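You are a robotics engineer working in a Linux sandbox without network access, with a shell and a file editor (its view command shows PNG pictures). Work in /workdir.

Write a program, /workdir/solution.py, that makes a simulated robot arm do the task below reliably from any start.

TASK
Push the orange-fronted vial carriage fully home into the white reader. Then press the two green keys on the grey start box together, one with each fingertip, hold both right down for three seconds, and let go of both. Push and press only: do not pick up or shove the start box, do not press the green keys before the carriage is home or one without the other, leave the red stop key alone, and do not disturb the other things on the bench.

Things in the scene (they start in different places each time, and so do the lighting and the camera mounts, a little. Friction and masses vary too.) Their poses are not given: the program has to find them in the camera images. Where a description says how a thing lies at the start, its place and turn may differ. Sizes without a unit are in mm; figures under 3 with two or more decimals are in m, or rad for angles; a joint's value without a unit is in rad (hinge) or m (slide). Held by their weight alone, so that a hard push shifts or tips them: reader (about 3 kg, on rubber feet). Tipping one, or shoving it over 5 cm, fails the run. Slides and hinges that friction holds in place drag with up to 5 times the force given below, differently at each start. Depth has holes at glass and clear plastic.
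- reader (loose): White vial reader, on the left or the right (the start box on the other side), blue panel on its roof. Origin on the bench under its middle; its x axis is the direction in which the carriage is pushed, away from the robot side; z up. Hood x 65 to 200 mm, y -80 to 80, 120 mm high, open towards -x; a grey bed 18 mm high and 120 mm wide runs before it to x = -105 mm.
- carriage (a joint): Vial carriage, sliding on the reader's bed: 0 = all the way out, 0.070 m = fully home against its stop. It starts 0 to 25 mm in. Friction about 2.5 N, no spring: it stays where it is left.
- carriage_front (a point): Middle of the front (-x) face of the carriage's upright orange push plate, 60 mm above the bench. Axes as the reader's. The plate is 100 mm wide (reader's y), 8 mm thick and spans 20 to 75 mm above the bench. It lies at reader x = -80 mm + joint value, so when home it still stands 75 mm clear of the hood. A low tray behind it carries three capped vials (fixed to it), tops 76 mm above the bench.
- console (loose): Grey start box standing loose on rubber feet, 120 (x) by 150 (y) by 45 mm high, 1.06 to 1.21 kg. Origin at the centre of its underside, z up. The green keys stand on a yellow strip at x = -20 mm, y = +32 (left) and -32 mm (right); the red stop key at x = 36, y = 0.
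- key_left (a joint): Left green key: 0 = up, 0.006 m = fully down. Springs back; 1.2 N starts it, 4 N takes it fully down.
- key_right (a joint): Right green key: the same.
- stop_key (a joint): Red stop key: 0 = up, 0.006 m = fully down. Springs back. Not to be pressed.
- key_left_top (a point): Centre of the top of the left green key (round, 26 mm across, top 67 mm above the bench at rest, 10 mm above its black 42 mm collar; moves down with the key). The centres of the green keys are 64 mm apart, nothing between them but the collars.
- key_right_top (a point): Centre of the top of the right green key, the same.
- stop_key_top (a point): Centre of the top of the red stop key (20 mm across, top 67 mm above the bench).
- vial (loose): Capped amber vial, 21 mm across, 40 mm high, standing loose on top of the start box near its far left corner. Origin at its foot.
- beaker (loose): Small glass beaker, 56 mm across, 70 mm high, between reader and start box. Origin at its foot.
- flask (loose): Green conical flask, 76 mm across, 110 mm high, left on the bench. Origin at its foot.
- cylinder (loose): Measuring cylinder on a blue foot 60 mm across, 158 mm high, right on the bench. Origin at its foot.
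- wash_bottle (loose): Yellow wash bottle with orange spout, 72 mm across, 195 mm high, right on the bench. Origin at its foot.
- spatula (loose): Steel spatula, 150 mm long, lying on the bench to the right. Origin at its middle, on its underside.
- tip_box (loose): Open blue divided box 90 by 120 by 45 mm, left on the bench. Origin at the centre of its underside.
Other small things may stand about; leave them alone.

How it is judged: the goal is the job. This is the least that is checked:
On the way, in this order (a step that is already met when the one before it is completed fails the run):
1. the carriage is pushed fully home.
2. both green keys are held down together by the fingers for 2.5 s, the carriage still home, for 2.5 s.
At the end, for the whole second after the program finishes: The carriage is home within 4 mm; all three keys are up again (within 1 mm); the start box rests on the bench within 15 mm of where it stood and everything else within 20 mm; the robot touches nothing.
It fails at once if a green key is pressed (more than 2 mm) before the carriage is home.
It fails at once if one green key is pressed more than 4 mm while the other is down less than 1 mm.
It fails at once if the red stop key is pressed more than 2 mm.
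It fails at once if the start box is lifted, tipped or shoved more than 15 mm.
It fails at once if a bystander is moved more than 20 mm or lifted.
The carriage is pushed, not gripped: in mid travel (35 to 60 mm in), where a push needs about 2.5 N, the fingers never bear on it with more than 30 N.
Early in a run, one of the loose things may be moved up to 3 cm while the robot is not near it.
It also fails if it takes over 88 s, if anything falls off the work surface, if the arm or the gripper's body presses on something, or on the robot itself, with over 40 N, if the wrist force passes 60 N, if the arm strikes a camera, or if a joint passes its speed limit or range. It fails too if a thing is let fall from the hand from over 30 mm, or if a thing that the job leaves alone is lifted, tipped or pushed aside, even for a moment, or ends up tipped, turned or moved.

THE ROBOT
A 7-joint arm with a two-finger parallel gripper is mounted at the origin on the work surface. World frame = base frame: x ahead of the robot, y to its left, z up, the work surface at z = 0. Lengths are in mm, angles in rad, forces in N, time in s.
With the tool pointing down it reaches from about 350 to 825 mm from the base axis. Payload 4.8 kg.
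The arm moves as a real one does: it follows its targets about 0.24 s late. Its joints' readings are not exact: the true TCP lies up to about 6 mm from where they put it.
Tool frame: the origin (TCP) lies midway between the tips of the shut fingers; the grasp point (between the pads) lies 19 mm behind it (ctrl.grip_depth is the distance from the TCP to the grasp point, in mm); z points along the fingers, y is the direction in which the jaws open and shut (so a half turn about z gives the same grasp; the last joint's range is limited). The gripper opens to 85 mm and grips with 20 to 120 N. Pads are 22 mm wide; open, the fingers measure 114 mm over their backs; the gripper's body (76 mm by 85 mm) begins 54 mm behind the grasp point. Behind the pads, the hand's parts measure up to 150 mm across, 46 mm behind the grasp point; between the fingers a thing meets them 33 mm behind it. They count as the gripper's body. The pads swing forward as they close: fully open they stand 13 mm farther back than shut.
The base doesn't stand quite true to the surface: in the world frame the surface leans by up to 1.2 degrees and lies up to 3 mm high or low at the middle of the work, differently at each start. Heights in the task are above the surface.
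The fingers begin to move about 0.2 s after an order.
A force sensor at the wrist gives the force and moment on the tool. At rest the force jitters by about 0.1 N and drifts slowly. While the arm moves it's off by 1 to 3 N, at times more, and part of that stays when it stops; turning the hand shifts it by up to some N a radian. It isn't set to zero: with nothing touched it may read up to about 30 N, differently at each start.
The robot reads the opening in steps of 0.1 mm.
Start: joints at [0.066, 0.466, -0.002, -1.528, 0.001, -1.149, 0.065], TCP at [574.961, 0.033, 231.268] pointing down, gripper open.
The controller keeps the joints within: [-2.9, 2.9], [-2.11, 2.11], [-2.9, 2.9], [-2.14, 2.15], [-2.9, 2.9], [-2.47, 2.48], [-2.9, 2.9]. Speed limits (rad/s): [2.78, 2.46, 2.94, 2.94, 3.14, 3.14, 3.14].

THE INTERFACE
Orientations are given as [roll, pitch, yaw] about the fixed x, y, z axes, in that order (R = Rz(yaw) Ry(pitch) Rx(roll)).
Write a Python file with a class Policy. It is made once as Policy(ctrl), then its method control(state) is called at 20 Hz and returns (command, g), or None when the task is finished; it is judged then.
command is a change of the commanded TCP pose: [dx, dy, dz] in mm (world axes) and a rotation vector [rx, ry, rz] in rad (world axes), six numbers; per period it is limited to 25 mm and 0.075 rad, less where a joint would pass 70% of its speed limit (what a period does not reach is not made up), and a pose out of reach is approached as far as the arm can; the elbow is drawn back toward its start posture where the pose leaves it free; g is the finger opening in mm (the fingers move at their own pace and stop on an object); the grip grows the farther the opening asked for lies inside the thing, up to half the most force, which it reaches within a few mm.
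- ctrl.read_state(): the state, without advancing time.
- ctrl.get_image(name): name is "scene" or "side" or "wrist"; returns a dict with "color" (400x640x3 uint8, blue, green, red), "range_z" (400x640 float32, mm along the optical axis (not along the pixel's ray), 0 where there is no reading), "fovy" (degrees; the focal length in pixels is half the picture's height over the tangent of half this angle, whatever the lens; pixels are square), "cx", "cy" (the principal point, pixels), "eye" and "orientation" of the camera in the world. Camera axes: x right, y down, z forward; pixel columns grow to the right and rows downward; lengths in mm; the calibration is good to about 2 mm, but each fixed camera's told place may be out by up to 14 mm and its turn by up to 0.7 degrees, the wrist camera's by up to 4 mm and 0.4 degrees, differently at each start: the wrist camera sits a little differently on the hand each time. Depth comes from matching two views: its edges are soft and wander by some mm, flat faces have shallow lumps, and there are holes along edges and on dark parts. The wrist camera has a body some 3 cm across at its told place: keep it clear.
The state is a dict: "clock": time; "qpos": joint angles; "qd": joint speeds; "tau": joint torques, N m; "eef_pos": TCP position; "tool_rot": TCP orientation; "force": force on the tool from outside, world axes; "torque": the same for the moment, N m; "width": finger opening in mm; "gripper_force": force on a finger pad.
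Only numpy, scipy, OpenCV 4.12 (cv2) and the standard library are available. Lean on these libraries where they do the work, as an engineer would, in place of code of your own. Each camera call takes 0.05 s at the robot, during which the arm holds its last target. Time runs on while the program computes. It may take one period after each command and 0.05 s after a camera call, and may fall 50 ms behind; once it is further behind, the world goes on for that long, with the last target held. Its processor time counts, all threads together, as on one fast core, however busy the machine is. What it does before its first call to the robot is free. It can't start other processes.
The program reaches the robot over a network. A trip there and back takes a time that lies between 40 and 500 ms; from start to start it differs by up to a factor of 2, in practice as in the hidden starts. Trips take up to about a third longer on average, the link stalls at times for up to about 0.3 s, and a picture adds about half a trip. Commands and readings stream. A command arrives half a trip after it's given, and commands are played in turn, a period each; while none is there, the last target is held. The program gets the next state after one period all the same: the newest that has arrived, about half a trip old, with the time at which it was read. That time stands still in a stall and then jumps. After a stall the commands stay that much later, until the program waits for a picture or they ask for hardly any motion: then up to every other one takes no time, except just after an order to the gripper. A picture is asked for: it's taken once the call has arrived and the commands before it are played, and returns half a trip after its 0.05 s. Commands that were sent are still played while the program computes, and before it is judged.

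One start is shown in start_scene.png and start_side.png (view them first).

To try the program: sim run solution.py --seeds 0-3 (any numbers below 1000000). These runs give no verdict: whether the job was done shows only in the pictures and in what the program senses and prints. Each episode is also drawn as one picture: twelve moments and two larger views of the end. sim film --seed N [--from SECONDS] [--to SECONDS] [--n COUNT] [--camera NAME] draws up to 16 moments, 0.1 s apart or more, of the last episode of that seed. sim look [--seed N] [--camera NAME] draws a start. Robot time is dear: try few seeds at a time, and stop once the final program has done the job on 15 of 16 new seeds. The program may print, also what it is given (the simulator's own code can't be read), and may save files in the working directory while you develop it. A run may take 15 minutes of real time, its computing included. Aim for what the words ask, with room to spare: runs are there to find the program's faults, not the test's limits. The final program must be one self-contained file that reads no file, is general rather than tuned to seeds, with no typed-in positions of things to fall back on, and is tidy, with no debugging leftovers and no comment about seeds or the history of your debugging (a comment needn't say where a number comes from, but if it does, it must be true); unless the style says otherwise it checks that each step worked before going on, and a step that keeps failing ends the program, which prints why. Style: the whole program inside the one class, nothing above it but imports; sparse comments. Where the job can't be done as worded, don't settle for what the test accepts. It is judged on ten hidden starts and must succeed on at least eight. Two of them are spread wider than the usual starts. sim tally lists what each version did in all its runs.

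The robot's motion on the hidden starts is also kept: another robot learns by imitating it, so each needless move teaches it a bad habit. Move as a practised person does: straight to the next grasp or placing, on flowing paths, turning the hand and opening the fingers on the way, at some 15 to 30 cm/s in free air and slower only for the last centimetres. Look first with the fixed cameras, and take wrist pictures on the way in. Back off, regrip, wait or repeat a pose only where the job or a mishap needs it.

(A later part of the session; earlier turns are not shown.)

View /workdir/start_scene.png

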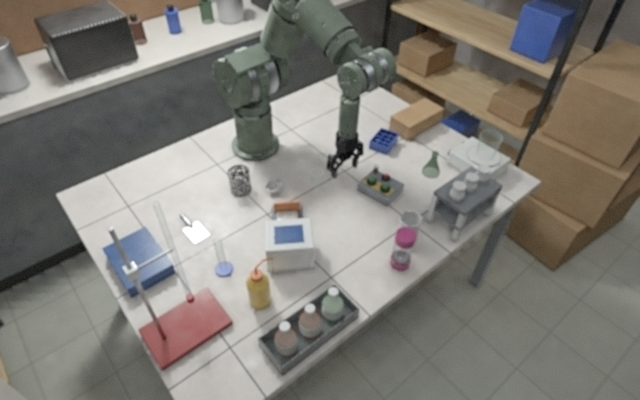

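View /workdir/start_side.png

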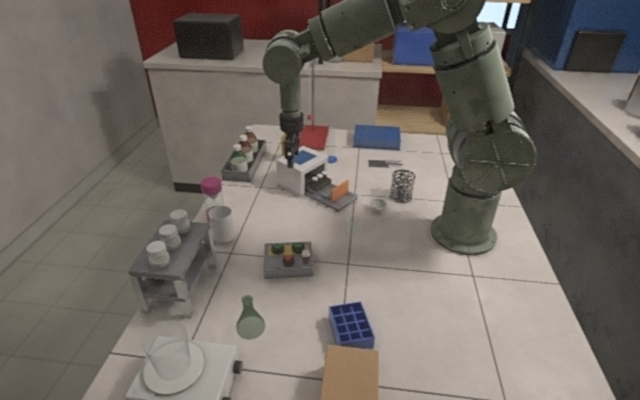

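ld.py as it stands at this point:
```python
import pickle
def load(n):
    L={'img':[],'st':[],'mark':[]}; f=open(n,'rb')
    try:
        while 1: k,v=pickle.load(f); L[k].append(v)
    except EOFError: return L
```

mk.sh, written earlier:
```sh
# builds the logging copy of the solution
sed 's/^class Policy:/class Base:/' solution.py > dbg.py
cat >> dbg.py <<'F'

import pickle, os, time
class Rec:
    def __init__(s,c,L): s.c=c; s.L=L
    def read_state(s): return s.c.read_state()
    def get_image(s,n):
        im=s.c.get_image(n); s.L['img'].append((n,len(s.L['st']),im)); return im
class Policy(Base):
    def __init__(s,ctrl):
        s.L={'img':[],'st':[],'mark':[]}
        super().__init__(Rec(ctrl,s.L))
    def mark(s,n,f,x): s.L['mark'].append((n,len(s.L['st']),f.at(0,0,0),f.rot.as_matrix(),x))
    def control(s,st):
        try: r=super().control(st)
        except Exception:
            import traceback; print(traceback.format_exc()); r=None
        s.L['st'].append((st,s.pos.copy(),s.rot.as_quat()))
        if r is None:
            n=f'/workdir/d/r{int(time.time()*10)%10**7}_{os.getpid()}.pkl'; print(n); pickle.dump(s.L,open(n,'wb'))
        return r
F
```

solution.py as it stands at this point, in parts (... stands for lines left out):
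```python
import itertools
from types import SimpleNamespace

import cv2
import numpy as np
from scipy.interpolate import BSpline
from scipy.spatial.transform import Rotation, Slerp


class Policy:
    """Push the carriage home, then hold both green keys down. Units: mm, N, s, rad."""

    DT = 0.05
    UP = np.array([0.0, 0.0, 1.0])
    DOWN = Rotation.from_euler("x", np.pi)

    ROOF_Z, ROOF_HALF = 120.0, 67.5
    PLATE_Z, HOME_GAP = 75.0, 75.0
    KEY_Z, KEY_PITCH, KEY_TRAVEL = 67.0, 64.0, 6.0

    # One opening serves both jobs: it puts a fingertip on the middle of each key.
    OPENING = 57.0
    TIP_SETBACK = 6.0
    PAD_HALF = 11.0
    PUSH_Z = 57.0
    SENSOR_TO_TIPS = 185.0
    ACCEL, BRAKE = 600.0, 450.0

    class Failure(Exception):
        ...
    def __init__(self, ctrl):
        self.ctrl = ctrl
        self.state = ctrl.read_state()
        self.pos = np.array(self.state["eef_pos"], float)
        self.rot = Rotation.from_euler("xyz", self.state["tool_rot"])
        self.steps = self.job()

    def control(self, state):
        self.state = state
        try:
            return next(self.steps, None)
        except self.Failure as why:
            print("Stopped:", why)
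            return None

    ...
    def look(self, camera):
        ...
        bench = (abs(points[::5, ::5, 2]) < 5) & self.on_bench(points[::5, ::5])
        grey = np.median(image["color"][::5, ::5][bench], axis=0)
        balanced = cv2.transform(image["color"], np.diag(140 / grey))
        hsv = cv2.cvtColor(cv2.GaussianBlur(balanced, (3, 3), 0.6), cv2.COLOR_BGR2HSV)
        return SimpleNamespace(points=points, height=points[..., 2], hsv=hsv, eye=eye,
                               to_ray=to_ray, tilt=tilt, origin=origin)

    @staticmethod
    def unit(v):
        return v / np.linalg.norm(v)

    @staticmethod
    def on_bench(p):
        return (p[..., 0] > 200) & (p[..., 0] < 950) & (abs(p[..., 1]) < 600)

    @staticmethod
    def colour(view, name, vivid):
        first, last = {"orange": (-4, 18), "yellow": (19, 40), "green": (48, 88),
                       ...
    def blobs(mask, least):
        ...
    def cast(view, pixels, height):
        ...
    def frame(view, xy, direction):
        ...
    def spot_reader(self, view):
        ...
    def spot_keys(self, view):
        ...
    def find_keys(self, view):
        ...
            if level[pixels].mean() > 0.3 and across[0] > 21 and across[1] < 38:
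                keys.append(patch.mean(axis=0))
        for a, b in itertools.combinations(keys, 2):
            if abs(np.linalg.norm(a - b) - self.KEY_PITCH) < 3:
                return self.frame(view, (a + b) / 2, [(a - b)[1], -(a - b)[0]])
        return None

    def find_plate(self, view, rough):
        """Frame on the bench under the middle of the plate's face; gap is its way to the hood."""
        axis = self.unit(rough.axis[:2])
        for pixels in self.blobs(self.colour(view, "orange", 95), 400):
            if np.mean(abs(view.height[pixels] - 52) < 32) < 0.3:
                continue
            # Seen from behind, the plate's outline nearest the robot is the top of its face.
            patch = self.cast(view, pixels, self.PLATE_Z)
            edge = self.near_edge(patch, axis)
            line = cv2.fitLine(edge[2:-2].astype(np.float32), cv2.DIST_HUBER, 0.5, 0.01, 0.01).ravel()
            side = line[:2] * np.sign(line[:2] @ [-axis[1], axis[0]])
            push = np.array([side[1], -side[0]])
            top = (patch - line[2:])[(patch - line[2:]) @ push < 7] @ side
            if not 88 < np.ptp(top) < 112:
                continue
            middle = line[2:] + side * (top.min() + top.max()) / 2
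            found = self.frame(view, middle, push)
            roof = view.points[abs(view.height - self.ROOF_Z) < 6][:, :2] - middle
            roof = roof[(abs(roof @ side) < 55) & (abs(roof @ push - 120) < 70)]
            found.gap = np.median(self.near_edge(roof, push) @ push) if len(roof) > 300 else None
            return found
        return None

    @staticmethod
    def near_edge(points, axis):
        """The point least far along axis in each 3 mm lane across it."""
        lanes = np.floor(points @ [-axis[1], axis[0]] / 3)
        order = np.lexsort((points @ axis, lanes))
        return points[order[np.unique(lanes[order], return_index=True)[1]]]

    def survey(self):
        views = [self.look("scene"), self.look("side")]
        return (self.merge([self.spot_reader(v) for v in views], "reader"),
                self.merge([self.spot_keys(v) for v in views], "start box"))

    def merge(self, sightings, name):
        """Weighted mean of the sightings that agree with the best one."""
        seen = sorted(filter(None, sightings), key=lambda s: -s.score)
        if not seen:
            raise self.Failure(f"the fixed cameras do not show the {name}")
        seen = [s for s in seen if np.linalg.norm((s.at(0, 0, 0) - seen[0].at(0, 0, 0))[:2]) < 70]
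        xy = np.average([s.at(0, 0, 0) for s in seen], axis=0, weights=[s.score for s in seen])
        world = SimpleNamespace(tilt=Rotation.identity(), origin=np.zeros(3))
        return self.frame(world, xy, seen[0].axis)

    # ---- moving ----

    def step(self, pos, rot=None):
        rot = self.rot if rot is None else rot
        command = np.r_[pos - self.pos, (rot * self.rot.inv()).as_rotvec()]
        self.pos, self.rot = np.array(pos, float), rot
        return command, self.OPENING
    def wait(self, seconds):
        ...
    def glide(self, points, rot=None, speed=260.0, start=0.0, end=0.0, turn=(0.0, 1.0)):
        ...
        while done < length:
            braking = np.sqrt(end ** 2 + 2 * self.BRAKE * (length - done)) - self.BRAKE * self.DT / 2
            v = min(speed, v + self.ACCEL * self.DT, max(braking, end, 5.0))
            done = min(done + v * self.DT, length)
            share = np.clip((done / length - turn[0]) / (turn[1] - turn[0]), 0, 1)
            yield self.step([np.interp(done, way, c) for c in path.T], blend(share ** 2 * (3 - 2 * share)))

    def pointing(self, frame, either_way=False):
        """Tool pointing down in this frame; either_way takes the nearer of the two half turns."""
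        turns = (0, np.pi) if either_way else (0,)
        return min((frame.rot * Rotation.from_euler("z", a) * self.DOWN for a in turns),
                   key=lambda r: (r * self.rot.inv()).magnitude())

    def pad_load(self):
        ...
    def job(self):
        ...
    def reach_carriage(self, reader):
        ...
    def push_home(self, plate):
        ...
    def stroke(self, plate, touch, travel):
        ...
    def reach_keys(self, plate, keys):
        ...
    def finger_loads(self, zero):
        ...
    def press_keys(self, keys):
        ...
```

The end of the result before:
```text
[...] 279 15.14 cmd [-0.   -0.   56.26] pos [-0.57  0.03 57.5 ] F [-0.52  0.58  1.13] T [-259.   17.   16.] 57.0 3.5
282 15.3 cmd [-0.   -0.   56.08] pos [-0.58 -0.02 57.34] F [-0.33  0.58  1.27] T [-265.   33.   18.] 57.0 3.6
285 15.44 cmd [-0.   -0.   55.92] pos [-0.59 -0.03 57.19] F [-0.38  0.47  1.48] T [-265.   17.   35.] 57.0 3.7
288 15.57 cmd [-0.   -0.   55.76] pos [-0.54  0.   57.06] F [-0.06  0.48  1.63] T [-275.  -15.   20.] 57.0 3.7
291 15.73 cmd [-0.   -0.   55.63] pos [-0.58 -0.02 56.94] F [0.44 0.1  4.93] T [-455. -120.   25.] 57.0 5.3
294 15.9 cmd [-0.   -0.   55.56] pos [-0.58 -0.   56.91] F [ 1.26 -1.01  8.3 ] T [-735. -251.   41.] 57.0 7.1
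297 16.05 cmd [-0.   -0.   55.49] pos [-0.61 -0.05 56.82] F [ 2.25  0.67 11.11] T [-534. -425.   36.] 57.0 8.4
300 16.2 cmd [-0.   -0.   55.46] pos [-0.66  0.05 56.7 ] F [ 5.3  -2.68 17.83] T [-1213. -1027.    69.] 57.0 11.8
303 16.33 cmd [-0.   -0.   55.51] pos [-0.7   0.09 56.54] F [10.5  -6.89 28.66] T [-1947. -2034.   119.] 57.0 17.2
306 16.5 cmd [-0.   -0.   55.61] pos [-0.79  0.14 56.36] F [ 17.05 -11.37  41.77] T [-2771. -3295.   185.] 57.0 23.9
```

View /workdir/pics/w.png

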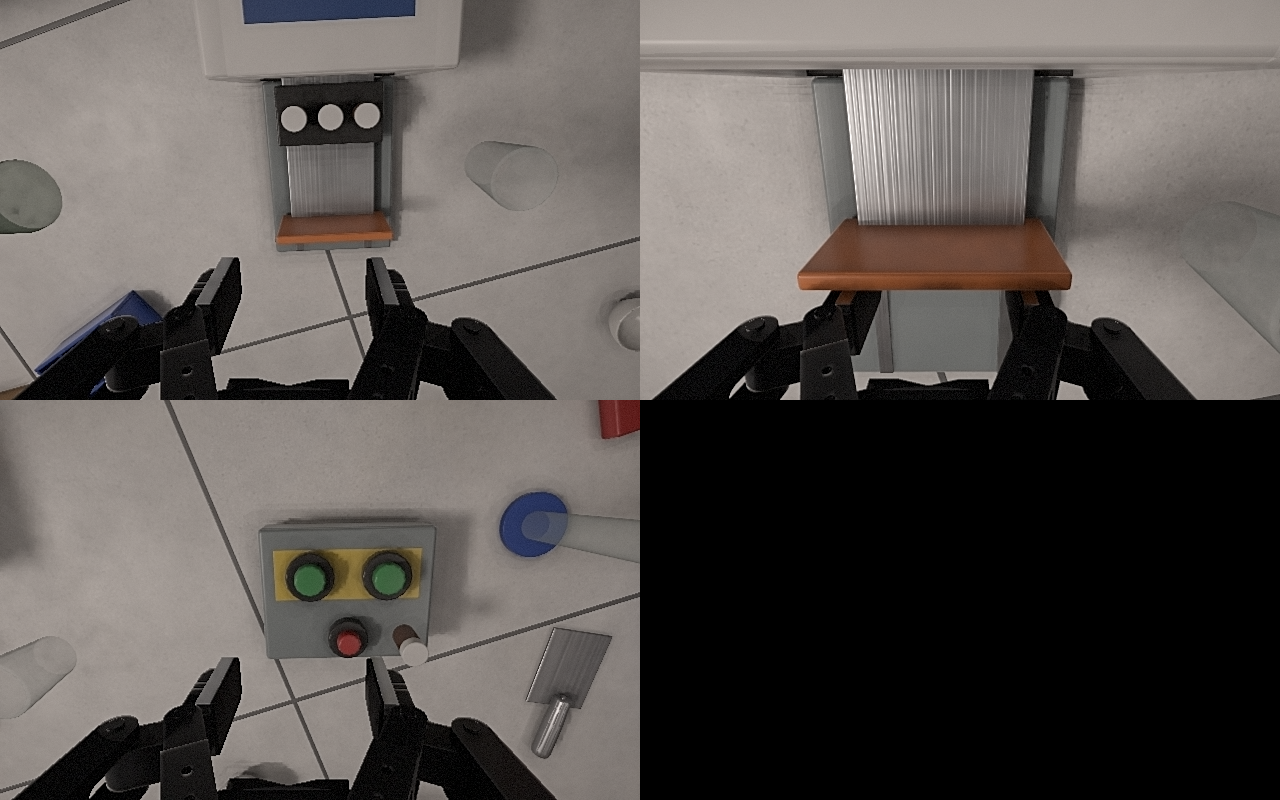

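```bash
cd /workdir; python3 - <<'E'
s=open('solution.py').read()
a=s.index('    def find_plate'); b=s.index('    @staticmethod\n    def near_edge')
s=s[:a]+'''    def find_plate(self, view, axis):
        """Frame on the bench under the middle of the plate's face, with the travel left to home."""
        axis = self.unit(axis[:2])
        across = np.array([-axis[1], axis[0]])
        for pixels in self.blobs(self.colour(view, "orange", 75), 400):
            if np.mean(abs(view.height[pixels] - 52) < 32) < 0.3:
                continue
            # Seen from behind, the plate's outline nearest the robot is the top of its face.
            patch = self.cast(view, pixels, self.PLATE_Z)
            edge = self.near_edge(patch, axis)
            if len(edge) < 25:
                continue
            slope, offset = siegelslopes(edge @ axis, edge @ across)
            push, side = self.unit(axis - slope * across), self.unit(across + slope * axis)
            behind = (patch - offset * axis) @ push
            top = (patch[abs(behind - 3) < 4] - offset * axis) @ side
            if len(top) < 50 or not 90 < np.ptp(top) < 112 or np.median(behind) > 30:
                continue
            middle = offset * axis + side * (top.min() + top.max()) / 2
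            found = self.frame(view, middle, push)
            roof = view.points[abs(view.height - self.ROOF_Z) < 6][:, :2] - middle
            roof = roof[(abs(roof @ side) < 55) & (abs(roof @ push - 120) < 70)]
            found.travel = None
            if len(roof) > 300:
                # Soft depth edges make the roof look longer, more so from afar.
                blur = 0.6 + 0.008 * (view.eye[2] - self.ROOF_Z)
                found.travel = np.median(self.near_edge(roof, push) @ push) + blur - self.HOME_GAP
            return found
        return None

'''+s[b:]
a=s.index('    def survey'); b=s.index('    # ---- moving')
s=s[:a]+'''    def survey(self):
        """Rough frames of the reader and the keys from the fixed cameras (None if unseen)."""
        views = [self.look("scene"), self.look("side")]
        return [self.merge(map(spot, views)) for spot in (self.spot_reader, self.spot_keys)]

    def merge(self, sightings):
        """Weighted mean of the sightings that agree with the best one."""
        seen = sorted(filter(None, sightings), key=lambda s: -s.score)
        if not seen:
            return None
        seen = [s for s in seen if np.linalg.norm(seen[0].local(s.at(0, 0, 0))[:2]) < 70]
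        xy = np.average([s.at(0, 0, 0) for s in seen], axis=0, weights=[s.score for s in seen])
        world = SimpleNamespace(tilt=Rotation.identity(), origin=np.zeros(3))
        return self.frame(world, xy, seen[0].axis)

'''+s[b:]
a=s.index('    def pointing')
s=s[:a]+'''    def across_keys(self, keys):
        """Tool over both keys: the nearer half turn that keeps the last joint well in range."""
        outward = self.unit(keys.at(0, 0, 0))
        turns = [keys.rot * Rotation.from_euler("z", a) * self.DOWN for a in (0, np.pi)]
        return min((r for r in turns if r.apply([1, 0, 0]) @ outward > -0.7),
                   key=lambda r: (r * self.rot.inv()).magnitude())

    def pad_load(self):
        return 2 * self.state["gripper_force"]

    def finger_loads(self, zero):
        """Loads on the fingertips at the tool's +y and -y, split by the moment about the tips."""
        force, torque = self.state["force"] - zero[:3], 1000 * (self.state["torque"] - zero[3:])
        torque = torque - np.cross(self.rot.apply([0, 0, self.SENSOR_TO_TIPS]), force)
        uneven = -self.rot.inv().apply(torque)[0] / self.KEY_PITCH
        return self.pad_load() / 2 + np.array([uneven, -uneven])

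    # ---- the job ----

    def job(self):
        reader, keys = self.survey()
        plate = yield from self.reach_carriage(reader)
        yield from self.push_home(plate)
        keys = yield from self.reach_keys(keys, plate)
        yield from self.press_keys(keys)
        print("Done: carriage home, both keys held down and released.")

    def reach_carriage(self, reader):
        for _ in range(self.TRIES):
            reader = reader or self.survey()[0]
            if reader is None:
                continue
            axis = reader.axis
            yield from self.glide([reader.at(-103, 0, 205)], reader.rot * self.DOWN)
            plate = self.find_plate(self.look("wrist"), axis)
            if plate and plate.travel is None:
                yield from self.glide([plate.at(50, 0, 220)], plate.rot * self.DOWN)
                plate = self.find_plate(self.look("wrist"), axis)
            if plate and plate.travel is not None and -3 < plate.travel < 76:
                return plate
            reader = None
        raise self.Failure("the carriage could not be found")

    def push_home(self, plate):
        x, z = -self.PAD_HALF, self.PUSH_Z
        self.mark("push", plate, plate.travel)
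        yield from self.glide([plate.at(x - 28, 0, 165), plate.at(x - 28, 0, z + 14), plate.at(x - 6, 0, z + 3)],
                              plate.rot * self.DOWN, speed=200, end=40, turn=(0, 0.7))
        travel = plate.travel
        for _ in range(self.TRIES):
            yield from self.stroke(plate, travel)
            seen = self.find_plate(self.look("wrist"), plate.axis)
            print("DBG travel", plate.travel, "after", seen and seen.travel)
            if seen is None:
                raise self.Failure("the carriage was lost from view after the push")
            if seen.travel is not None and seen.travel < 1.5:
                return
            plate, travel = seen, seen.travel or 10.0
            yield from self.glide([plate.at(x - 8, 0, plate.local(self.pos)[2]), plate.at(x - 6, 0, z + 3)], speed=60)
        raise self.Failure("the carriage does not go home")

    def stroke(self, plate, travel):
        """Push to the stop while sliding down the plate: that friction holds the reader on the bench."""
        touch, free, drags = -self.PAD_HALF, -np.inf, []
        while True:
            x, load = plate.local(self.state["eef_pos"])[0], self.pad_load()
            if load < 0.5 and not drags:
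                free = x
            else:
                if not drags:
                    touch = np.clip(touch, free, x)
                if len(drags) < 3 or x < touch + travel - 4:
                    drags.append(load)
                if load > 24 or (x > touch + travel - 5 and load > np.median(drags) + 2):
                    break
            sent, _, height = plate.local(self.pos)
            if x > touch + travel + 3 or sent > touch + travel + 8:
                break
            speed = np.clip(5 * (touch + travel - 4 - sent), 2.5, 40 if sent < touch + 5 else 60)
            speed *= self.fresh or speed > 2.5
            sink = max(min(0.8 * speed, 2.0), speed * (0.45 if sent < touch + 8 else 0.15)) * (height > 32)
            yield self.step(self.pos + (speed * plate.axis - sink * plate.up) * self.DT)
        print("DBG stop at", round(x - touch - travel, 1), "touch", round(touch, 1), "drag", round(np.median(drags), 1), "load", round(load, 1))
        yield self.step(self.pos - 3 * plate.axis)

    def reach_keys(self, keys, plate):
        x, _, z = plate.local(self.pos)
        way_out = [plate.at(x - 14, 0, z + 10), plate.at(x - 14, 0, 190)]
        for height in (175, 230, 270):
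            keys = keys or self.survey()[1]
            if keys is None:
                continue
            rot = self.across_keys(keys)
            spot = keys.at(0, 0, height) - 15 * rot.apply([1, 0, 0])
            crest = spot + 0.3 * (self.pos - spot) * [1, 1, 0] + 25 * self.UP
            yield from self.glide([*way_out, crest, spot], rot, turn=(0.15, 1))
            way_out = []
            found = self.find_keys(self.look("wrist"))
            if found:
                print("DBG keys off", keys.local(found.at(0, 0, 0)).round())
                return found
            keys = self.survey()[1] or keys
        raise self.Failure("the green keys could not be found")

    def press_keys(self, keys):
        top = self.KEY_Z - self.TIP_SETBACK
        self.mark("press", keys, top)
        yield from self.glide([keys.at(0, 0, top + 60), keys.at(0, 0, top + 35), keys.at(0, 0, top + 6)],
                              self.across_keys(keys), speed=180, turn=(0, 0.7))
        try:
            zero = yield from self.bottom_keys(keys, top)
            yield from self.hold_keys(keys, zero)
        except self.Failure:
            yield from self.let_go(keys)
            raise
        yield from self.let_go(keys)

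    def bottom_keys(self, keys, top):
        """Lower until the keys meet their stops; returns the wrist sensor's unloaded reading."""
        idle, free = [], np.inf
        for _ in range(240):
            height, load = keys.local(self.state["eef_pos"])[2], self.pad_load()
            if load < 1 or not idle:
                free = height
                idle.append(np.r_[self.state["force"], self.state["torque"]])
            if load > 2 * self.KEY_FORCE + 0.5:
                print("DBG top", round(free - top, 1), "depth", round(free - height, 1))
                if free - height < self.KEY_TRAVEL - 2 or free < top - 7:
                    raise self.Failure("the fingers met something other than the keys")
                return np.median(idle[-6:], axis=0)
            if height < top - 15:
                break
            # The arm is stiff and late: never send it as much as a key's travel past the last
            # untouched height, then let the key springs tell how much is left.
            drop = np.clip(keys.local(self.pos)[2] - (free - 5), 0, 1)
            if load >= 1 and self.fresh:
                left = (self.KEY_FORCE - 0.2 - load / 2) / self.KEY_SPRING
                drop = max(drop, np.clip(0.7 * left, 0.45, 1.2) * self.DT)
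            yield self.step(self.pos - drop * keys.up)
        raise self.Failure("the keys did not reach their stops")

    def hold_keys(self, keys, zero):
        """Keep each fingertip's load a little above what its key needs, for the full time."""
        since = None
        for _ in range(240):
            loads, now = self.finger_loads(zero), self.state["clock"]
            since = (since or now) if loads.min() > self.KEY_FORCE + 0.5 else None
            if since and now - since >= self.HOLD:
                print("DBG held", loads.round(1), _)
                return
            trim = 0.05 * (np.clip(loads, 7, 13) - loads) * self.DT * self.fresh
            roll = Rotation.from_rotvec([(trim[0] - trim[1]) / self.KEY_PITCH, 0, 0])
            yield self.step(self.pos - trim.mean() * keys.up, self.rot * roll)
        raise self.Failure("both keys could not be held right down")

    def let_go(self, keys):
        yield from self.glide([self.pos + 60 * keys.up], speed=150)
        for _ in range(40):
            if keys.local(self.state["eef_pos"])[2] > self.KEY_Z + 20 and self.pad_load() < 1:
                return
            yield self.step(self.pos)
        raise self.Failure("the fingers did not come clear of the keys")
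'''
a=s.index('    def wait'); b=s.index('    def glide'); s=s[:a]+s[b:]
s=s.replace("from scipy.spatial.transform import Rotation, Slerp","from scipy.spatial.transform import Rotation, Slerp\nfrom scipy.stats import siegelslopes")
s=s.replace("67.0, 64.0, 6.0\n","67.0, 64.0, 6.0\n    KEY_FORCE, KEY_SPRING = 4.0, 2.8 / 6.0\n    HOLD = 3.0\n    TRIES = 3\n")
s=s.replace("        self.state = state\n","        self.fresh = state[\"clock\"] > self.state[\"clock\"]\n        self.state = state\n").replace("        self.steps = self.job()","        self.fresh = True\n        self.steps = self.job()")
open('solution.py','w').write(s)
E
sh mk.sh; sim run dbg.py --seeds 0-3
```

```text
seed 0: stopped at 14.42 s: the force at the wrist passed 60 N (14.42 s)
  peaks (forces smoothed over 0.04 s; joint_speed as a share of its limit): {'wrist_N': 60.27, 'joint_speed': 0.25}
  printed:
    /workdir/d/r2228383_6851.pkl
    DBG stop at 0.1 touch -11.0 drag 7.7 load 11.5
    DBG travel 49.93078452003678 after 0.03164967907189009
    DBG keys off [ 2. -0.  1.]
    DBG top 1.2 depth 6.3
seed 1: ran (20.67 s)
  peaks (forces smoothed over 0.04 s; joint_speed as a share of its limit): {'wrist_N': 20.95, 'joint_speed': 0.2}
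  printed:
    /workdir/d/r2228383_6848.pkl
    DBG stop at 0.7 touch -10.9 drag 11.6 load 15.0
    DBG travel 63.151277860472675 after -0.6077177590003799
    DBG keys off [ 7. -2. -3.]
    DBG top 0.3 depth 6.3
    DBG held [7.7 8.1] 78
    Done: carriage home, both keys held down and released.
seed 2: stopped at 17.14 s: the force at the wrist passed 60 N (17.14 s)
  peaks (forces smoothed over 0.04 s; joint_speed as a share of its limit): {'wrist_N': 60.12, 'joint_speed': 0.3}
  printed:
    /workdir/d/r2228383_6852.pkl
    DBG stop at 0.7 touch -11.0 drag 4.3 load 6.5
    DBG travel 61.957144406006506 after -0.14378046099224662
    DBG keys off [12. 19. -6.]
    DBG top 2.2 depth 6.2
seed 3: stopped at 14.19 s: the force at the wrist passed 60 N (14.19 s)
  peaks (forces smoothed over 0.04 s; joint_speed as a share of its limit): {'wrist_N': 60.25, 'joint_speed': 0.47}
  printed:
    /workdir/d/r2228383_6849.pkl
    DBG stop at -2.5 touch -10.5 drag 12.3 load 14.7
    DBG travel 62.398971900345686 after -0.03652057712017154
    DBG keys off [ -3. -10.   0.]
    DBG top -0.4 depth 6.4
seed 0 drawn, picture: /workdir/pics/film_16_0.png
seed 1 drawn, picture: /workdir/pics/film_16_1.png
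seed 2 drawn, picture: /workdir/pics/film_16_2.png
seed 3 drawn, picture: /workdir/pics/film_16_3.png
4 run
```

```bash
cd /workdir; cat > an3.py <<'E'
import sys,numpy as np
from ld import load
from scipy.spatial.transform import Rotation as Ro
np.set_printoptions(suppress=True,linewidth=220,precision=2)
L=load(sys.argv[1]); m=L['mark'][1]; S=L['st']; a=int(sys.argv[2]); ev=int(sys.argv[3])
q0=S[-a][0]['qpos']
for i in range(len(S)-a,len(S),ev):
    st,c,q=S[i]; e=(Ro.from_euler('xyz',st['tool_rot'])*Ro.from_quat(q).inv()).as_rotvec()@m[3]
    print(i,'%.2f'%st['clock'],'cz %.2f'%((c-m[2])@m[3])[2],(st['eef_pos']-m[2])@m[3],'F',(st['force']@m[3]).round(1),'gf %.1f'%st['gripper_force'],'re',1e3*e,'dq',((st['qpos']-q0)*1e3).round(1),'tau',st['tau'][[1,3,5]].round(1))
E
python3 an3.py d/r2228383_6851.pkl 66 2; echo; python3 an3.py d/r2228383_6852.pkl 66 2;echo; python3 an3.py d/r2228383_6849.pkl 60 2
```

```text
199 11.07 cz 65.41 [-0.33 -1.36 70.41] F [ 1.  -4.5 -7.5] gf 0.0 re [-2.76  2.14 -1.3 ] dq [0. 0. 0. 0. 0. 0. 0.] tau [-57.1  -1.6   5.7]
201 11.18 cz 64.66 [-0.16 -1.89 69.66] F [ 1.4 -4.1 -7.4] gf 0.0 re [-4.5   1.99 -2.98] dq [-2.1 -0.   3.  -1.5 -0.   2.6  1.9] tau [-52.6  -1.8   5.7]
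203 11.27 cz 64.03 [ 0.08 -2.19 69.03] F [ 1.3 -4.3 -7. ] gf 0.0 re [-5.48  1.51 -4.12] dq [-4.  -0.   5.7 -2.8 -0.5  4.2  3.6] tau [-44.5  -2.    5.8]
205 11.36 cz 63.49 [-0.4  -1.59 68.49] F [ 1.  -4.1 -7. ] gf 0.0 re [-3.87  2.49 -2.34] dq [-5.9  0.2  8.3 -4.1 -5.2  6.1  5.1] tau [-40.7  -2.2   5.8]
207 11.48 cz 61.88 [-0.32 -0.99 66.88] F [ 1.1 -4.5 -7.7] gf 0.0 re [-2.07  1.94 -1.31] dq [-8.3  1.9 11.7 -5.9 -9.2  8.5  7.1] tau [-47.2  -2.    5.8]
209 11.57 cz 60.66 [-0.18 -0.63 65.66] F [ 1.  -4.6 -7. ] gf 0.0 re [-0.95  1.24 -0.9 ] dq [-10.1   3.3  14.1  -7.1 -11.6  10.2   8.6] tau [-52.1  -1.9   5.8]
211 11.64 cz 59.95 [-0.12 -0.45 64.95] F [ 0.9 -4.3 -6.4] gf 0.0 re [-0.42  0.97 -0.69] dq [-11.2   4.   15.7  -8.  -13.2  11.4   9.6] tau [-52.6  -2.    5.8]
213 11.78 cz 58.83 [-0.29 -0.41 63.83] F [ 0.8 -4.5 -6.6] gf 0.0 re [-0.28  1.3  -0.42] dq [-13.5   4.8  19.   -9.6 -16.   14.4  11.6] tau [-46.9  -2.4   5.8]
215 11.88 cz 57.88 [-0.38 -0.42 62.88] F [ 0.8 -4.2 -7.1] gf 0.0 re [-0.35  1.6  -0.23] dq [-15.2   5.6  21.4 -11.  -17.8  17.   12.9] tau [-46.3  -2.3   5.8]
217 11.94 cz 57.16 [-0.33 -0.39 62.16] F [ 0.6 -5.  -7. ] gf 0.0 re [-0.29  1.53 -0.29] dq [-16.3   6.2  23.  -11.9 -18.9  18.7  13.8] tau [-47.3  -2.2   5.8]
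219 12.07 cz 57.04 [-0.34 -0.39 60.84] F [ 1.3 -4.8 -4.2] gf 1.5 re [-0.12  1.47 -0.09] dq [-18.2   7.6  25.8 -13.4 -21.   21.6  15.4] tau [-47.8  -2.9   5.9]
221 12.17 cz 56.92 [-0.37 -0.3  59.84] F [ 1.7 -4.7 -3.4] gf 1.9 re [-0.01  1.46 -0.14] dq [-19.7   8.6  27.9 -14.5 -22.5  23.9  16.6] tau [-47.1  -3.    6. ]
223 12.27 cz 56.80 [-0.37 -0.38 58.95] F [ 2.  -5.  -2.4] gf 2.4 re [-0.09  1.57  0.  ] dq [-21.    9.4  29.9 -15.7 -24.   26.1  17.8] tau [-48.5  -3.    5.9]
225 12.38 cz 56.68 [-0.37 -0.35 58.23] F [ 2.1 -5.2 -1.8] gf 2.7 re [-0.03  1.46 -0.08] dq [-22.5   9.9  32.  -16.7 -25.6  27.7  19.1] tau [-49.4  -3.4   5.8]
227 12.47 cz 56.56 [-0.35 -0.37 57.86] F [ 2.2 -5.1 -1.1] gf 2.8 re [0.04 1.44 0.07] dq [-23.7  10.   33.8 -17.4 -27.1  28.7  20.3] tau [-49.7  -3.5   5.9]
229 12.56 cz 56.44 [-0.38 -0.33 57.62] F [ 2.  -5.5 -1. ] gf 3.0 re [ 0.05  1.42 -0.09] dq [-24.8  10.   35.2 -18.  -28.2  29.3  21.3] tau [-51.3  -3.6   5.8]
231 12.65 cz 56.33 [-0.35 -0.35 57.36] F [ 1.7 -5.6 -0.7] gf 3.1 re [ 0.12  1.29 -0.03] dq [-25.8  10.   36.7 -18.6 -29.5  29.9  22.3] tau [-53.2  -3.8   5.8]
233 12.76 cz 56.23 [-0.37 -0.3  57.08] F [ 1.6 -5.6 -0.4] gf 3.2 re [0.26 1.24 0.01] dq [-27.   10.   38.3 -19.2 -31.   30.6  23.5] tau [-55.5  -4.1   5.7]
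235 12.88 cz 56.16 [-0.38 -0.34 56.81] F [ 1.4 -5.9 -0.2] gf 3.3 re [0.29 1.21 0.03] dq [-28.2  10.   40.1 -19.8 -32.5  31.2  24.7] tau [-57.8  -4.4   5.6]
237 12.97 cz 56.10 [-0.36 -0.33 56.57] F [ 0.8 -6.1  0.1] gf 3.5 re [0.41 1.07 0.12] dq [-29.2  10.   41.6 -20.4 -33.8  31.7  25.7] tau [-59.8  -4.6   5.5]
239 13.06 cz 56.06 [-0.39 -0.36 56.39] F [ 0.8 -6.3  0.3] gf 3.5 re [0.42 1.03 0.06] dq [-30.   10.   42.7 -20.7 -34.7  32.1  26.6] tau [-61.6  -4.8   5.4]
241 13.18 cz 56.01 [-0.35 -0.32 56.13] F [ 0.6 -6.5  0.6] gf 3.7 re [ 0.56  0.85 -0.04] dq [-31.1  10.   44.3 -21.3 -36.1  32.6  27.8] tau [-64.1  -5.    5.3]
243 13.28 cz 55.97 [-0.38 -0.27 55.91] F [ 0.5 -6.5  1.3] gf 4.2 re [ 0.7   0.81 -0.02] dq [-32.   10.   45.5 -21.7 -37.2  33.1  28.6] tau [-66.3  -5.3   5.2]
245 13.38 cz 55.96 [-0.33 -0.33 55.75] F [ 1.4 -7.   6.6] gf 6.7 re [0.58 0.6  0.11] dq [-32.8  10.   46.8 -22.1 -38.3  33.2  29.6] tau [-68.6  -6.2   5.5]
247 13.46 cz 55.95 [-0.37 -0.29 55.68] F [ 2.3 -7.  10.3] gf 8.5 re [0.55 0.49 0.16] dq [-33.5   9.9  47.7 -22.2 -39.3  33.2  30.3] tau [-70.4  -6.9   5.7]
249 13.57 cz 55.96 [-0.4  -0.27 55.57] F [ 3.8 -7.  17.8] gf 12.4 re [0.5  0.36 0.21] dq [-34.3   9.9  48.9 -22.4 -40.6  33.3  31.3] tau [-72.9  -8.    6. ]
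251 13.68 cz 55.97 [-0.43 -0.29 55.48] F [ 5.5 -6.9 23.9] gf 15.4 re [0.25 0.25 0.17] dq [-35.    9.9  49.9 -22.6 -41.6  33.3  32.2] tau [-74.7  -8.7   6.2]
253 13.78 cz 56.00 [-0.42 -0.28 55.38] F [ 6.9 -6.6 29.3] gf 18.1 re [0.07 0.1  0.22] dq [-35.5   9.9  50.8 -22.7 -42.6  33.2  33.2] tau [-76.4  -9.2   6.3]
255 13.88 cz 56.03 [-0.44 -0.29 55.33] F [ 8.6 -6.4 34.2] gf 20.5 re [-0.11  0.09  0.22] dq [-36.    9.8  51.7 -22.9 -43.7  33.2  34.2] tau [-77.9  -9.6   6.3]
257 13.97 cz 56.07 [-0.49 -0.28 55.29] F [10.3 -5.9 38.7] gf 22.7 re [-0.12  0.1   0.16] dq [-36.4   9.8  52.4 -22.9 -44.8  33.1  35.2] tau [-79.   -9.8   6.2]
259 14.04 cz 56.13 [-0.47 -0.28 55.26] F [11.3 -5.8 40.8] gf 23.9 re [-0.18  0.11  0.27] dq [-36.5   9.8  52.9 -23.1 -45.6  33.1  36. ] tau [-79.7  -9.8   6. ]
261 14.18 cz 56.19 [-0.46 -0.3  55.19] F [13.3 -5.2 45.1] gf 26.0 re [0.09 0.13 0.26] dq [-36.8   9.7  53.8 -23.2 -47.1  33.1  37.5] tau [-81.1  -9.7   5.7]
263 14.26 cz 56.26 [-0.5  -0.3  55.15] F [14.3 -4.7 47.6] gf 27.3 re [0.23 0.21 0.14] dq [-37.    9.8  54.3 -23.3 -48.1  33.1  38.5] tau [-82.3  -9.7   5.4]

250 13.78 cz 56.89 [-0.54 -0.02 58.08] F [-0.9  1.   0.6] gf 3.2 re [0.12 1.59 0.02] dq [0. 0. 0. 0. 0. 0. 0.] tau [-54.7  -2.8   5.6]
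252 13.88 cz 56.81 [-0.59 -0.02 57.98] F [-0.8  1.1  0.6] gf 3.3 re [0.1  1.67 0.05] dq [-0.5 -0.   0.7 -0.2 -0.6  0.3  0.4] tau [-54.9  -2.9   5.6]
254 13.99 cz 56.74 [-0.58 -0.04 57.83] F [-0.9  1.   0.8] gf 3.4 re [ 0.06  1.65 -0.05] dq [-1.  -0.   1.4 -0.6 -1.2  0.7  1. ] tau [-55.2  -2.9   5.6]
256 14.08 cz 56.69 [-0.59 -0.03 57.75] F [-0.9  1.   0.8] gf 3.4 re [ 0.1   1.64 -0.03] dq [-1.3 -0.   2.  -0.8 -1.7  0.9  1.4] tau [-55.5  -3.    5.6]
258 14.18 cz 56.63 [-0.6  -0.09 57.64] F [-1.  1.  1.] gf 3.5 re [0.06 1.63 0.05] dq [-1.7 -0.1  2.7 -1.1 -2.3  1.1  1.9] tau [-55.9  -3.    5.6]
260 14.29 cz 56.59 [-0.63 -0.04 57.55] F [-1.1  0.9  0.9] gf 3.5 re [ 0.04  1.67 -0.07] dq [-2.2 -0.   3.3 -1.3 -2.8  1.4  2.3] tau [-56.3  -3.1   5.6]
262 14.39 cz 56.54 [-0.62 -0.06 57.45] F [-1.1  1.   1.2] gf 3.6 re [0.08 1.62 0.06] dq [-2.5 -0.   3.8 -1.5 -3.3  1.6  2.6] tau [-56.8  -3.1   5.5]
264 14.48 cz 56.50 [-0.56 -0.04 57.33] F [-1.   1.   1.4] gf 3.6 re [ 0.04  1.51 -0.05] dq [-2.9 -0.   4.3 -1.8 -3.7  1.8  3. ] tau [-57.2  -3.2   5.5]
266 14.58 cz 56.45 [-0.63 -0.07 57.28] F [-1.1  0.8  1.3] gf 3.6 re [0.06 1.6  0.04] dq [-3.2 -0.1  4.8 -1.9 -4.2  2.   3.4] tau [-57.8  -3.3   5.5]
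268 14.67 cz 56.41 [-0.59 -0.01 57.2 ] F [-1.3  0.6  1.6] gf 3.7 re [0.12 1.51 0.02] dq [-3.5 -0.   5.2 -2.1 -4.6  2.1  3.6] tau [-58.2  -3.3   5.5]
270 14.79 cz 56.36 [-0.58 -0.03 57.09] F [-1.3  1.   1.5] gf 3.7 re [ 0.07  1.46 -0.01] dq [-3.9 -0.   5.8 -2.3 -5.2  2.3  4.1] tau [-58.8  -3.4   5.5]
272 14.88 cz 56.32 [-0.58 -0.01 57.01] F [-1.3  0.9  1.4] gf 3.7 re [ 0.09  1.42 -0.01] dq [-4.2 -0.   6.2 -2.5 -5.5  2.4  4.4] tau [-59.2  -3.4   5.4]
274 14.97 cz 56.29 [-0.56 -0.04 56.94] F [-1.2  0.8  3.1] gf 4.6 re [ 0.05  1.31 -0.  ] dq [-4.5  0.   6.6 -2.6 -5.9  2.5  4.6] tau [-59.6  -3.7   5.5]
276 15.09 cz 56.28 [-0.61 -0.01 56.92] F [-0.5  0.4  5.1] gf 5.5 re [ 0.16  1.37 -0.02] dq [-4.8 -0.1  7.1 -2.7 -6.3  2.6  5. ] tau [-60.1  -4.1   5.7]
278 15.18 cz 56.27 [-0.59 -0.02 56.86] F [-0.4  0.2  6.6] gf 6.3 re [0.33 1.25 0.07] dq [-5.  -0.   7.4 -2.8 -6.7  2.6  5.2] tau [-60.4  -4.3   5.8]
280 15.29 cz 56.27 [-0.57  0.01 56.82] F [-0.1  0.1  8.5] gf 7.2 re [0.51 1.2  0.02] dq [-5.3 -0.1  7.8 -2.9 -7.   2.6  5.5] tau [-61.   -4.6   5.9]
282 15.38 cz 56.26 [-0.56 -0.04 56.76] F [ 0.1 -0.2  9.8] gf 7.8 re [0.6  1.08 0.03] dq [-5.6 -0.1  8.3 -3.  -7.3  2.6  5.8] tau [-61.6  -4.8   6. ]
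284 15.48 cz 56.26 [-0.6  -0.02 56.73] F [ 0.6 -0.4 12.3] gf 9.0 re [0.65 1.11 0.06] dq [-5.9 -0.   8.6 -3.  -7.6  2.7  5.9] tau [-62.4  -5.    6. ]
286 15.57 cz 56.26 [-0.66 -0.01 56.74] F [ 1.4 -1.1 14.4] gf 10.1 re [0.59 1.19 0.08] dq [-6.2 -0.1  9.  -3.  -7.8  2.7  6. ] tau [-63.   -5.2   6. ]
288 15.68 cz 56.26 [-0.58 -0.03 56.66] F [ 2.2 -1.5 17.4] gf 11.6 re [0.45 0.98 0.05] dq [-6.6 -0.1  9.5 -3.2 -8.   2.6  6.1] tau [-63.9  -5.5   6. ]
290 15.79 cz 56.27 [-0.61 -0.01 56.62] F [ 3.1 -1.9 20.1] gf 13.0 re [0.51 0.96 0.1 ] dq [-7.  -0.1  9.9 -3.2 -8.2  2.5  6.2] tau [-64.7  -5.7   5.9]
292 15.89 cz 56.28 [-0.64  0.02 56.62] F [ 3.7 -2.4 22.3] gf 14.1 re [0.71 0.99 0.04] dq [-7.3 -0.1 10.3 -3.2 -8.5  2.6  6.3] tau [-65.4  -5.9   5.9]
294 15.99 cz 56.29 [-0.62  0.01 56.58] F [ 4.3 -2.6 24.2] gf 15.0 re [0.98 0.89 0.08] dq [-7.5 -0.1 10.6 -3.3 -8.7  2.5  6.5] tau [-66.1  -6.1   5.9]
296 16.09 cz 56.30 [-0.64  0.02 56.56] F [ 5.  -3.1 26.3] gf 16.1 re [1.25 0.9  0.02] dq [-7.8 -0.2 10.9 -3.3 -8.9  2.5  6.6] tau [-66.9  -6.2   5.9]
298 16.19 cz 56.32 [-0.67  0.03 56.51] F [ 5.7 -3.5 28.7] gf 17.2 re [1.4  0.93 0.03] dq [-8.2 -0.1 11.3 -3.3 -9.   2.6  6.6] tau [-67.7  -6.3   5.8]
300 16.27 cz 56.35 [-0.66  0.04 56.5 ] F [ 6.6 -3.7 30.8] gf 18.3 re [1.65 0.86 0.04] dq [-8.5 -0.2 11.6 -3.3 -9.1  2.5  6.6] tau [-68.4  -6.4   5.7]
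302 16.37 cz 56.38 [-0.71  0.05 56.48] F [ 7.6 -4.4 33.4] gf 19.6 re [ 1.72  0.96 -0.04] dq [-9.  -0.2 12.  -3.3 -9.2  2.5  6.6] tau [-69.2  -6.4   5.5]
304 16.49 cz 56.42 [-0.72  0.06 56.44] F [ 9.  -5.1 36.7] gf 21.4 re [ 1.59  1.   -0.31] dq [-9.6 -0.2 12.5 -3.4 -9.1  2.4  6.6] tau [-70.3  -6.4   5.3]
306 16.57 cz 56.46 [-0.71  0.06 56.39] F [10.  -5.7 39.2] gf 22.5 re [ 1.55  0.97 -0.38] dq [-10.   -0.2  12.9  -3.4  -9.1   2.4   6.5] tau [-71.2  -6.4   5.1]
308 16.69 cz 56.52 [-0.71  0.06 56.34] F [11.5 -6.4 42.3] gf 24.1 re [ 1.38  0.94 -0.56] dq [-10.6  -0.3  13.5  -3.4  -9.1   2.4   6.6] tau [-72.3  -6.4   4.8]
310 16.76 cz 56.58 [-0.76  0.11 56.31] F [12.4 -6.7 44.1] gf 25.0 re [ 1.46  1.05 -0.7 ] dq [-10.9  -0.2  13.7  -3.4  -9.1   2.4   6.6] tau [-73.   -6.3   4.6]
312 16.79 cz 56.61 [-0.75  0.09 56.33] F [12.6 -6.9 44.8] gf 25.4 re [ 1.5   1.01 -0.71] dq [-11.   -0.3  13.8  -3.4  -9.2   2.3   6.6] tau [-73.4  -6.3   4.5]
314 16.99 cz 56.68 [-0.78  0.12 56.28] F [14.5 -7.8 49.3] gf 27.6 re [ 1.09  1.1  -0.98] dq [-11.8  -0.3  14.5  -3.4  -9.1   2.3   6.6] tau [-75.6  -6.3   4.1]

198 11.08 cz 56.24 [-0.27 -0.32 61.24] F [-1.1 -1.7 -0.2] gf 0.0 re [ 0.07  1.26 -0.24] dq [0. 0. 0. 0. 0. 0. 0.] tau [-51.1  -2.3   5.8]
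200 11.23 cz 55.54 [-0.29 -0.47 59.96] F [-0.9 -1.3  2.9] gf 1.1 re [-0.37  1.39 -0.09] dq [-1.9  1.2  2.8 -1.6 -2.2  3.4  1.7] tau [-49.9  -2.4   5.8]
202 11.33 cz 55.42 [-0.31 -0.47 58.95] F [-0.9 -1.4  3.2] gf 1.6 re [-0.28  1.45  0.03] dq [-3.   2.3  4.5 -2.5 -3.6  5.5  2.7] tau [-51.9  -2.8   5.8]
204 11.43 cz 55.30 [-0.35 -0.46 58.07] F [-0.6 -1.7  4.1] gf 2.0 re [-0.19  1.45 -0.07] dq [-4.1  3.4  5.9 -3.2 -4.7  7.2  3.6] tau [-52.8  -3.3   5.7]
206 11.53 cz 55.18 [-0.35 -0.43 57.36] F [-0.3 -1.5  4.7] gf 2.3 re [-0.13  1.5  -0.02] dq [-5.1  4.1  7.3 -4.  -5.9  8.8  4.5] tau [-51.9  -3.6   5.7]
208 11.63 cz 55.06 [-0.33 -0.46 56.81] F [-0.7 -1.8  5.3] gf 2.6 re [-0.18  1.5   0.06] dq [-6.1  4.5  8.8 -4.7 -7.1 10.1  5.5] tau [-52.3  -3.7   5.6]
210 11.73 cz 54.94 [-0.36 -0.47 56.46] F [-0.5 -1.8  5.3] gf 2.8 re [-0.2   1.51  0.03] dq [-7.1  4.6 10.2 -5.3 -8.4 11.   6.5] tau [-51.8  -3.8   5.6]
212 11.81 cz 54.82 [-0.28 -0.5  56.28] F [-0.3 -1.6  5.5] gf 2.8 re [-0.25  1.46  0.09] dq [-7.7  4.6 11.3 -5.8 -9.2 11.5  7.2] tau [-52.5  -3.9   5.6]
214 11.93 cz 54.70 [-0.35 -0.44 55.94] F [-0.6 -2.2  5.9] gf 3.0 re [-0.08  1.51  0.09] dq [ -8.9   4.7  12.9  -6.5 -10.7  12.2   8.3] tau [-54.1  -4.    5.6]
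216 12.03 cz 54.59 [-0.33 -0.48 55.77] F [-0.6 -2.1  6. ] gf 3.1 re [-0.07  1.49  0.  ] dq [ -9.8   4.6  14.1  -6.9 -11.9  12.6   9.3] tau [-55.5  -4.2   5.5]
218 12.12 cz 54.49 [-0.31 -0.47 55.56] F [-0.5 -2.3  6.3] gf 3.2 re [-0.01  1.48  0.09] dq [-10.5   4.6  15.3  -7.4 -12.9  13.1  10.1] tau [-56.7  -4.3   5.5]
220 12.23 cz 54.40 [-0.33 -0.47 55.36] F [-0.6 -2.3  6.6] gf 3.3 re [0.06 1.48 0.03] dq [-11.4   4.6  16.5  -7.8 -14.   13.6  11.1] tau [-58.   -4.5   5.4]
222 12.33 cz 54.33 [-0.34 -0.41 55.16] F [-0.7 -2.6  6.7] gf 3.4 re [0.24 1.51 0.13] dq [-12.2   4.6  17.6  -8.3 -15.1  13.9  11.8] tau [-59.1  -4.6   5.4]
224 12.43 cz 54.27 [-0.34 -0.48 55.  ] F [-0.7 -2.7  6.8] gf 3.4 re [0.14 1.5  0.02] dq [-12.9   4.6  18.6  -8.6 -16.   14.4  12.6] tau [-60.2  -4.8   5.3]
226 12.52 cz 54.23 [-0.35 -0.44 54.82] F [-0.7 -2.8  7. ] gf 3.5 re [0.26 1.48 0.09] dq [-13.6   4.6  19.6  -9.  -16.8  14.8  13.3] tau [-61.3  -4.9   5.3]
228 12.63 cz 54.18 [-0.33 -0.44 54.6 ] F [-0.6 -3.1  7.1] gf 3.6 re [0.39 1.5  0.11] dq [-14.3   4.6  20.8  -9.5 -17.9  15.2  14.2] tau [-62.8  -5.1   5.2]
230 12.72 cz 54.14 [-0.34 -0.45 54.46] F [-0.5 -3.4  7.3] gf 3.7 re [0.44 1.47 0.06] dq [-15.    4.6  21.7  -9.8 -18.8  15.5  14.9] tau [-64.1  -5.2   5.1]
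232 12.82 cz 54.09 [-0.38 -0.44 54.33] F [-0.6 -3.3  7.5] gf 3.7 re [0.48 1.55 0.03] dq [-15.7   4.6  22.6 -10.1 -19.7  15.8  15.6] tau [-65.5  -5.4   5.1]
234 12.93 cz 54.06 [-0.33 -0.41 54.19] F [-0.3 -3.5  9.9] gf 5.0 re [0.62 1.53 0.14] dq [-16.2   4.6  23.5 -10.4 -20.5  16.   16.3] tau [-67.   -5.7   5.1]
236 12.99 cz 54.06 [-0.36 -0.42 54.12] F [ 0.1 -3.3 12.3] gf 6.2 re [0.5  1.51 0.09] dq [-16.7   4.6  24.1 -10.5 -21.1  16.   16.7] tau [-68.   -6.3   5.3]
238 13.13 cz 54.06 [-0.32 -0.48 54.03] F [ 1.  -2.2 19. ] gf 9.5 re [0.62 1.5  0.23] dq [-17.4   4.5  25.3 -10.7 -22.2  16.1  17.5] tau [-69.9  -7.3   5.7]
240 13.22 cz 54.06 [-0.41 -0.44 53.99] F [ 1.6 -1.5 22.9] gf 11.5 re [0.84 1.63 0.19] dq [-17.8   4.5  25.8 -10.8 -22.9  16.   18.1] tau [-71.   -7.9   5.9]
242 13.33 cz 54.06 [-0.41 -0.45 53.89] F [ 2.5 -0.3 28.1] gf 14.0 re [0.88 1.64 0.24] dq [-18.4   4.5  26.7 -11.  -23.8  16.   18.8] tau [-72.4  -8.4   6. ]
244 13.39 cz 54.07 [-0.39 -0.46 53.85] F [ 2.8  0.2 30.3] gf 15.3 re [0.77 1.62 0.14] dq [-18.7   4.5  27.  -11.  -24.1  16.   19.2] tau [-73.   -8.6   6. ]
246 13.53 cz 54.09 [-0.36 -0.49 53.76] F [ 3.8  1.6 36.1] gf 18.2 re [0.78 1.64 0.27] dq [-19.3   4.5  28.1 -11.1 -25.1  15.9  20. ] tau [-75.1  -9.2   6. ]
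248 13.61 cz 54.12 [-0.39 -0.5  53.73] F [ 4.3  2.2 39. ] gf 19.7 re [0.69 1.65 0.26] dq [-19.6   4.5  28.5 -11.2 -25.6  15.9  20.3] tau [-76.2  -9.6   6.1]
250 13.73 cz 54.17 [-0.42 -0.58 53.7 ] F [ 5.   3.5 43.9] gf 22.0 re [0.58 1.77 0.35] dq [-20.1   4.4  29.3 -11.3 -26.5  16.   21. ] tau [-77.6  -9.9   6. ]
252 13.83 cz 54.22 [-0.44 -0.55 53.62] F [ 5.7  4.7 47.4] gf 23.7 re [0.66 1.8  0.27] dq [-20.6   4.5  29.9 -11.3 -27.1  15.9  21.6] tau [-78.5  -9.9   5.7]
254 13.93 cz 54.28 [-0.43 -0.6  53.59] F [ 6.4  6.1 50.5] gf 25.3 re [0.59 1.78 0.3 ] dq [-21.    4.4  30.5 -11.4 -27.7  15.9  22.1] tau [-79.6  -9.9   5.4]
256 14.03 cz 54.35 [-0.48 -0.62 53.56] F [ 7.2  7.6 54.2] gf 27.1 re [0.62 1.86 0.3 ] dq [-21.4   4.4  31.1 -11.4 -28.4  15.8  22.6] tau [-81.2  -9.8   5.1]
```

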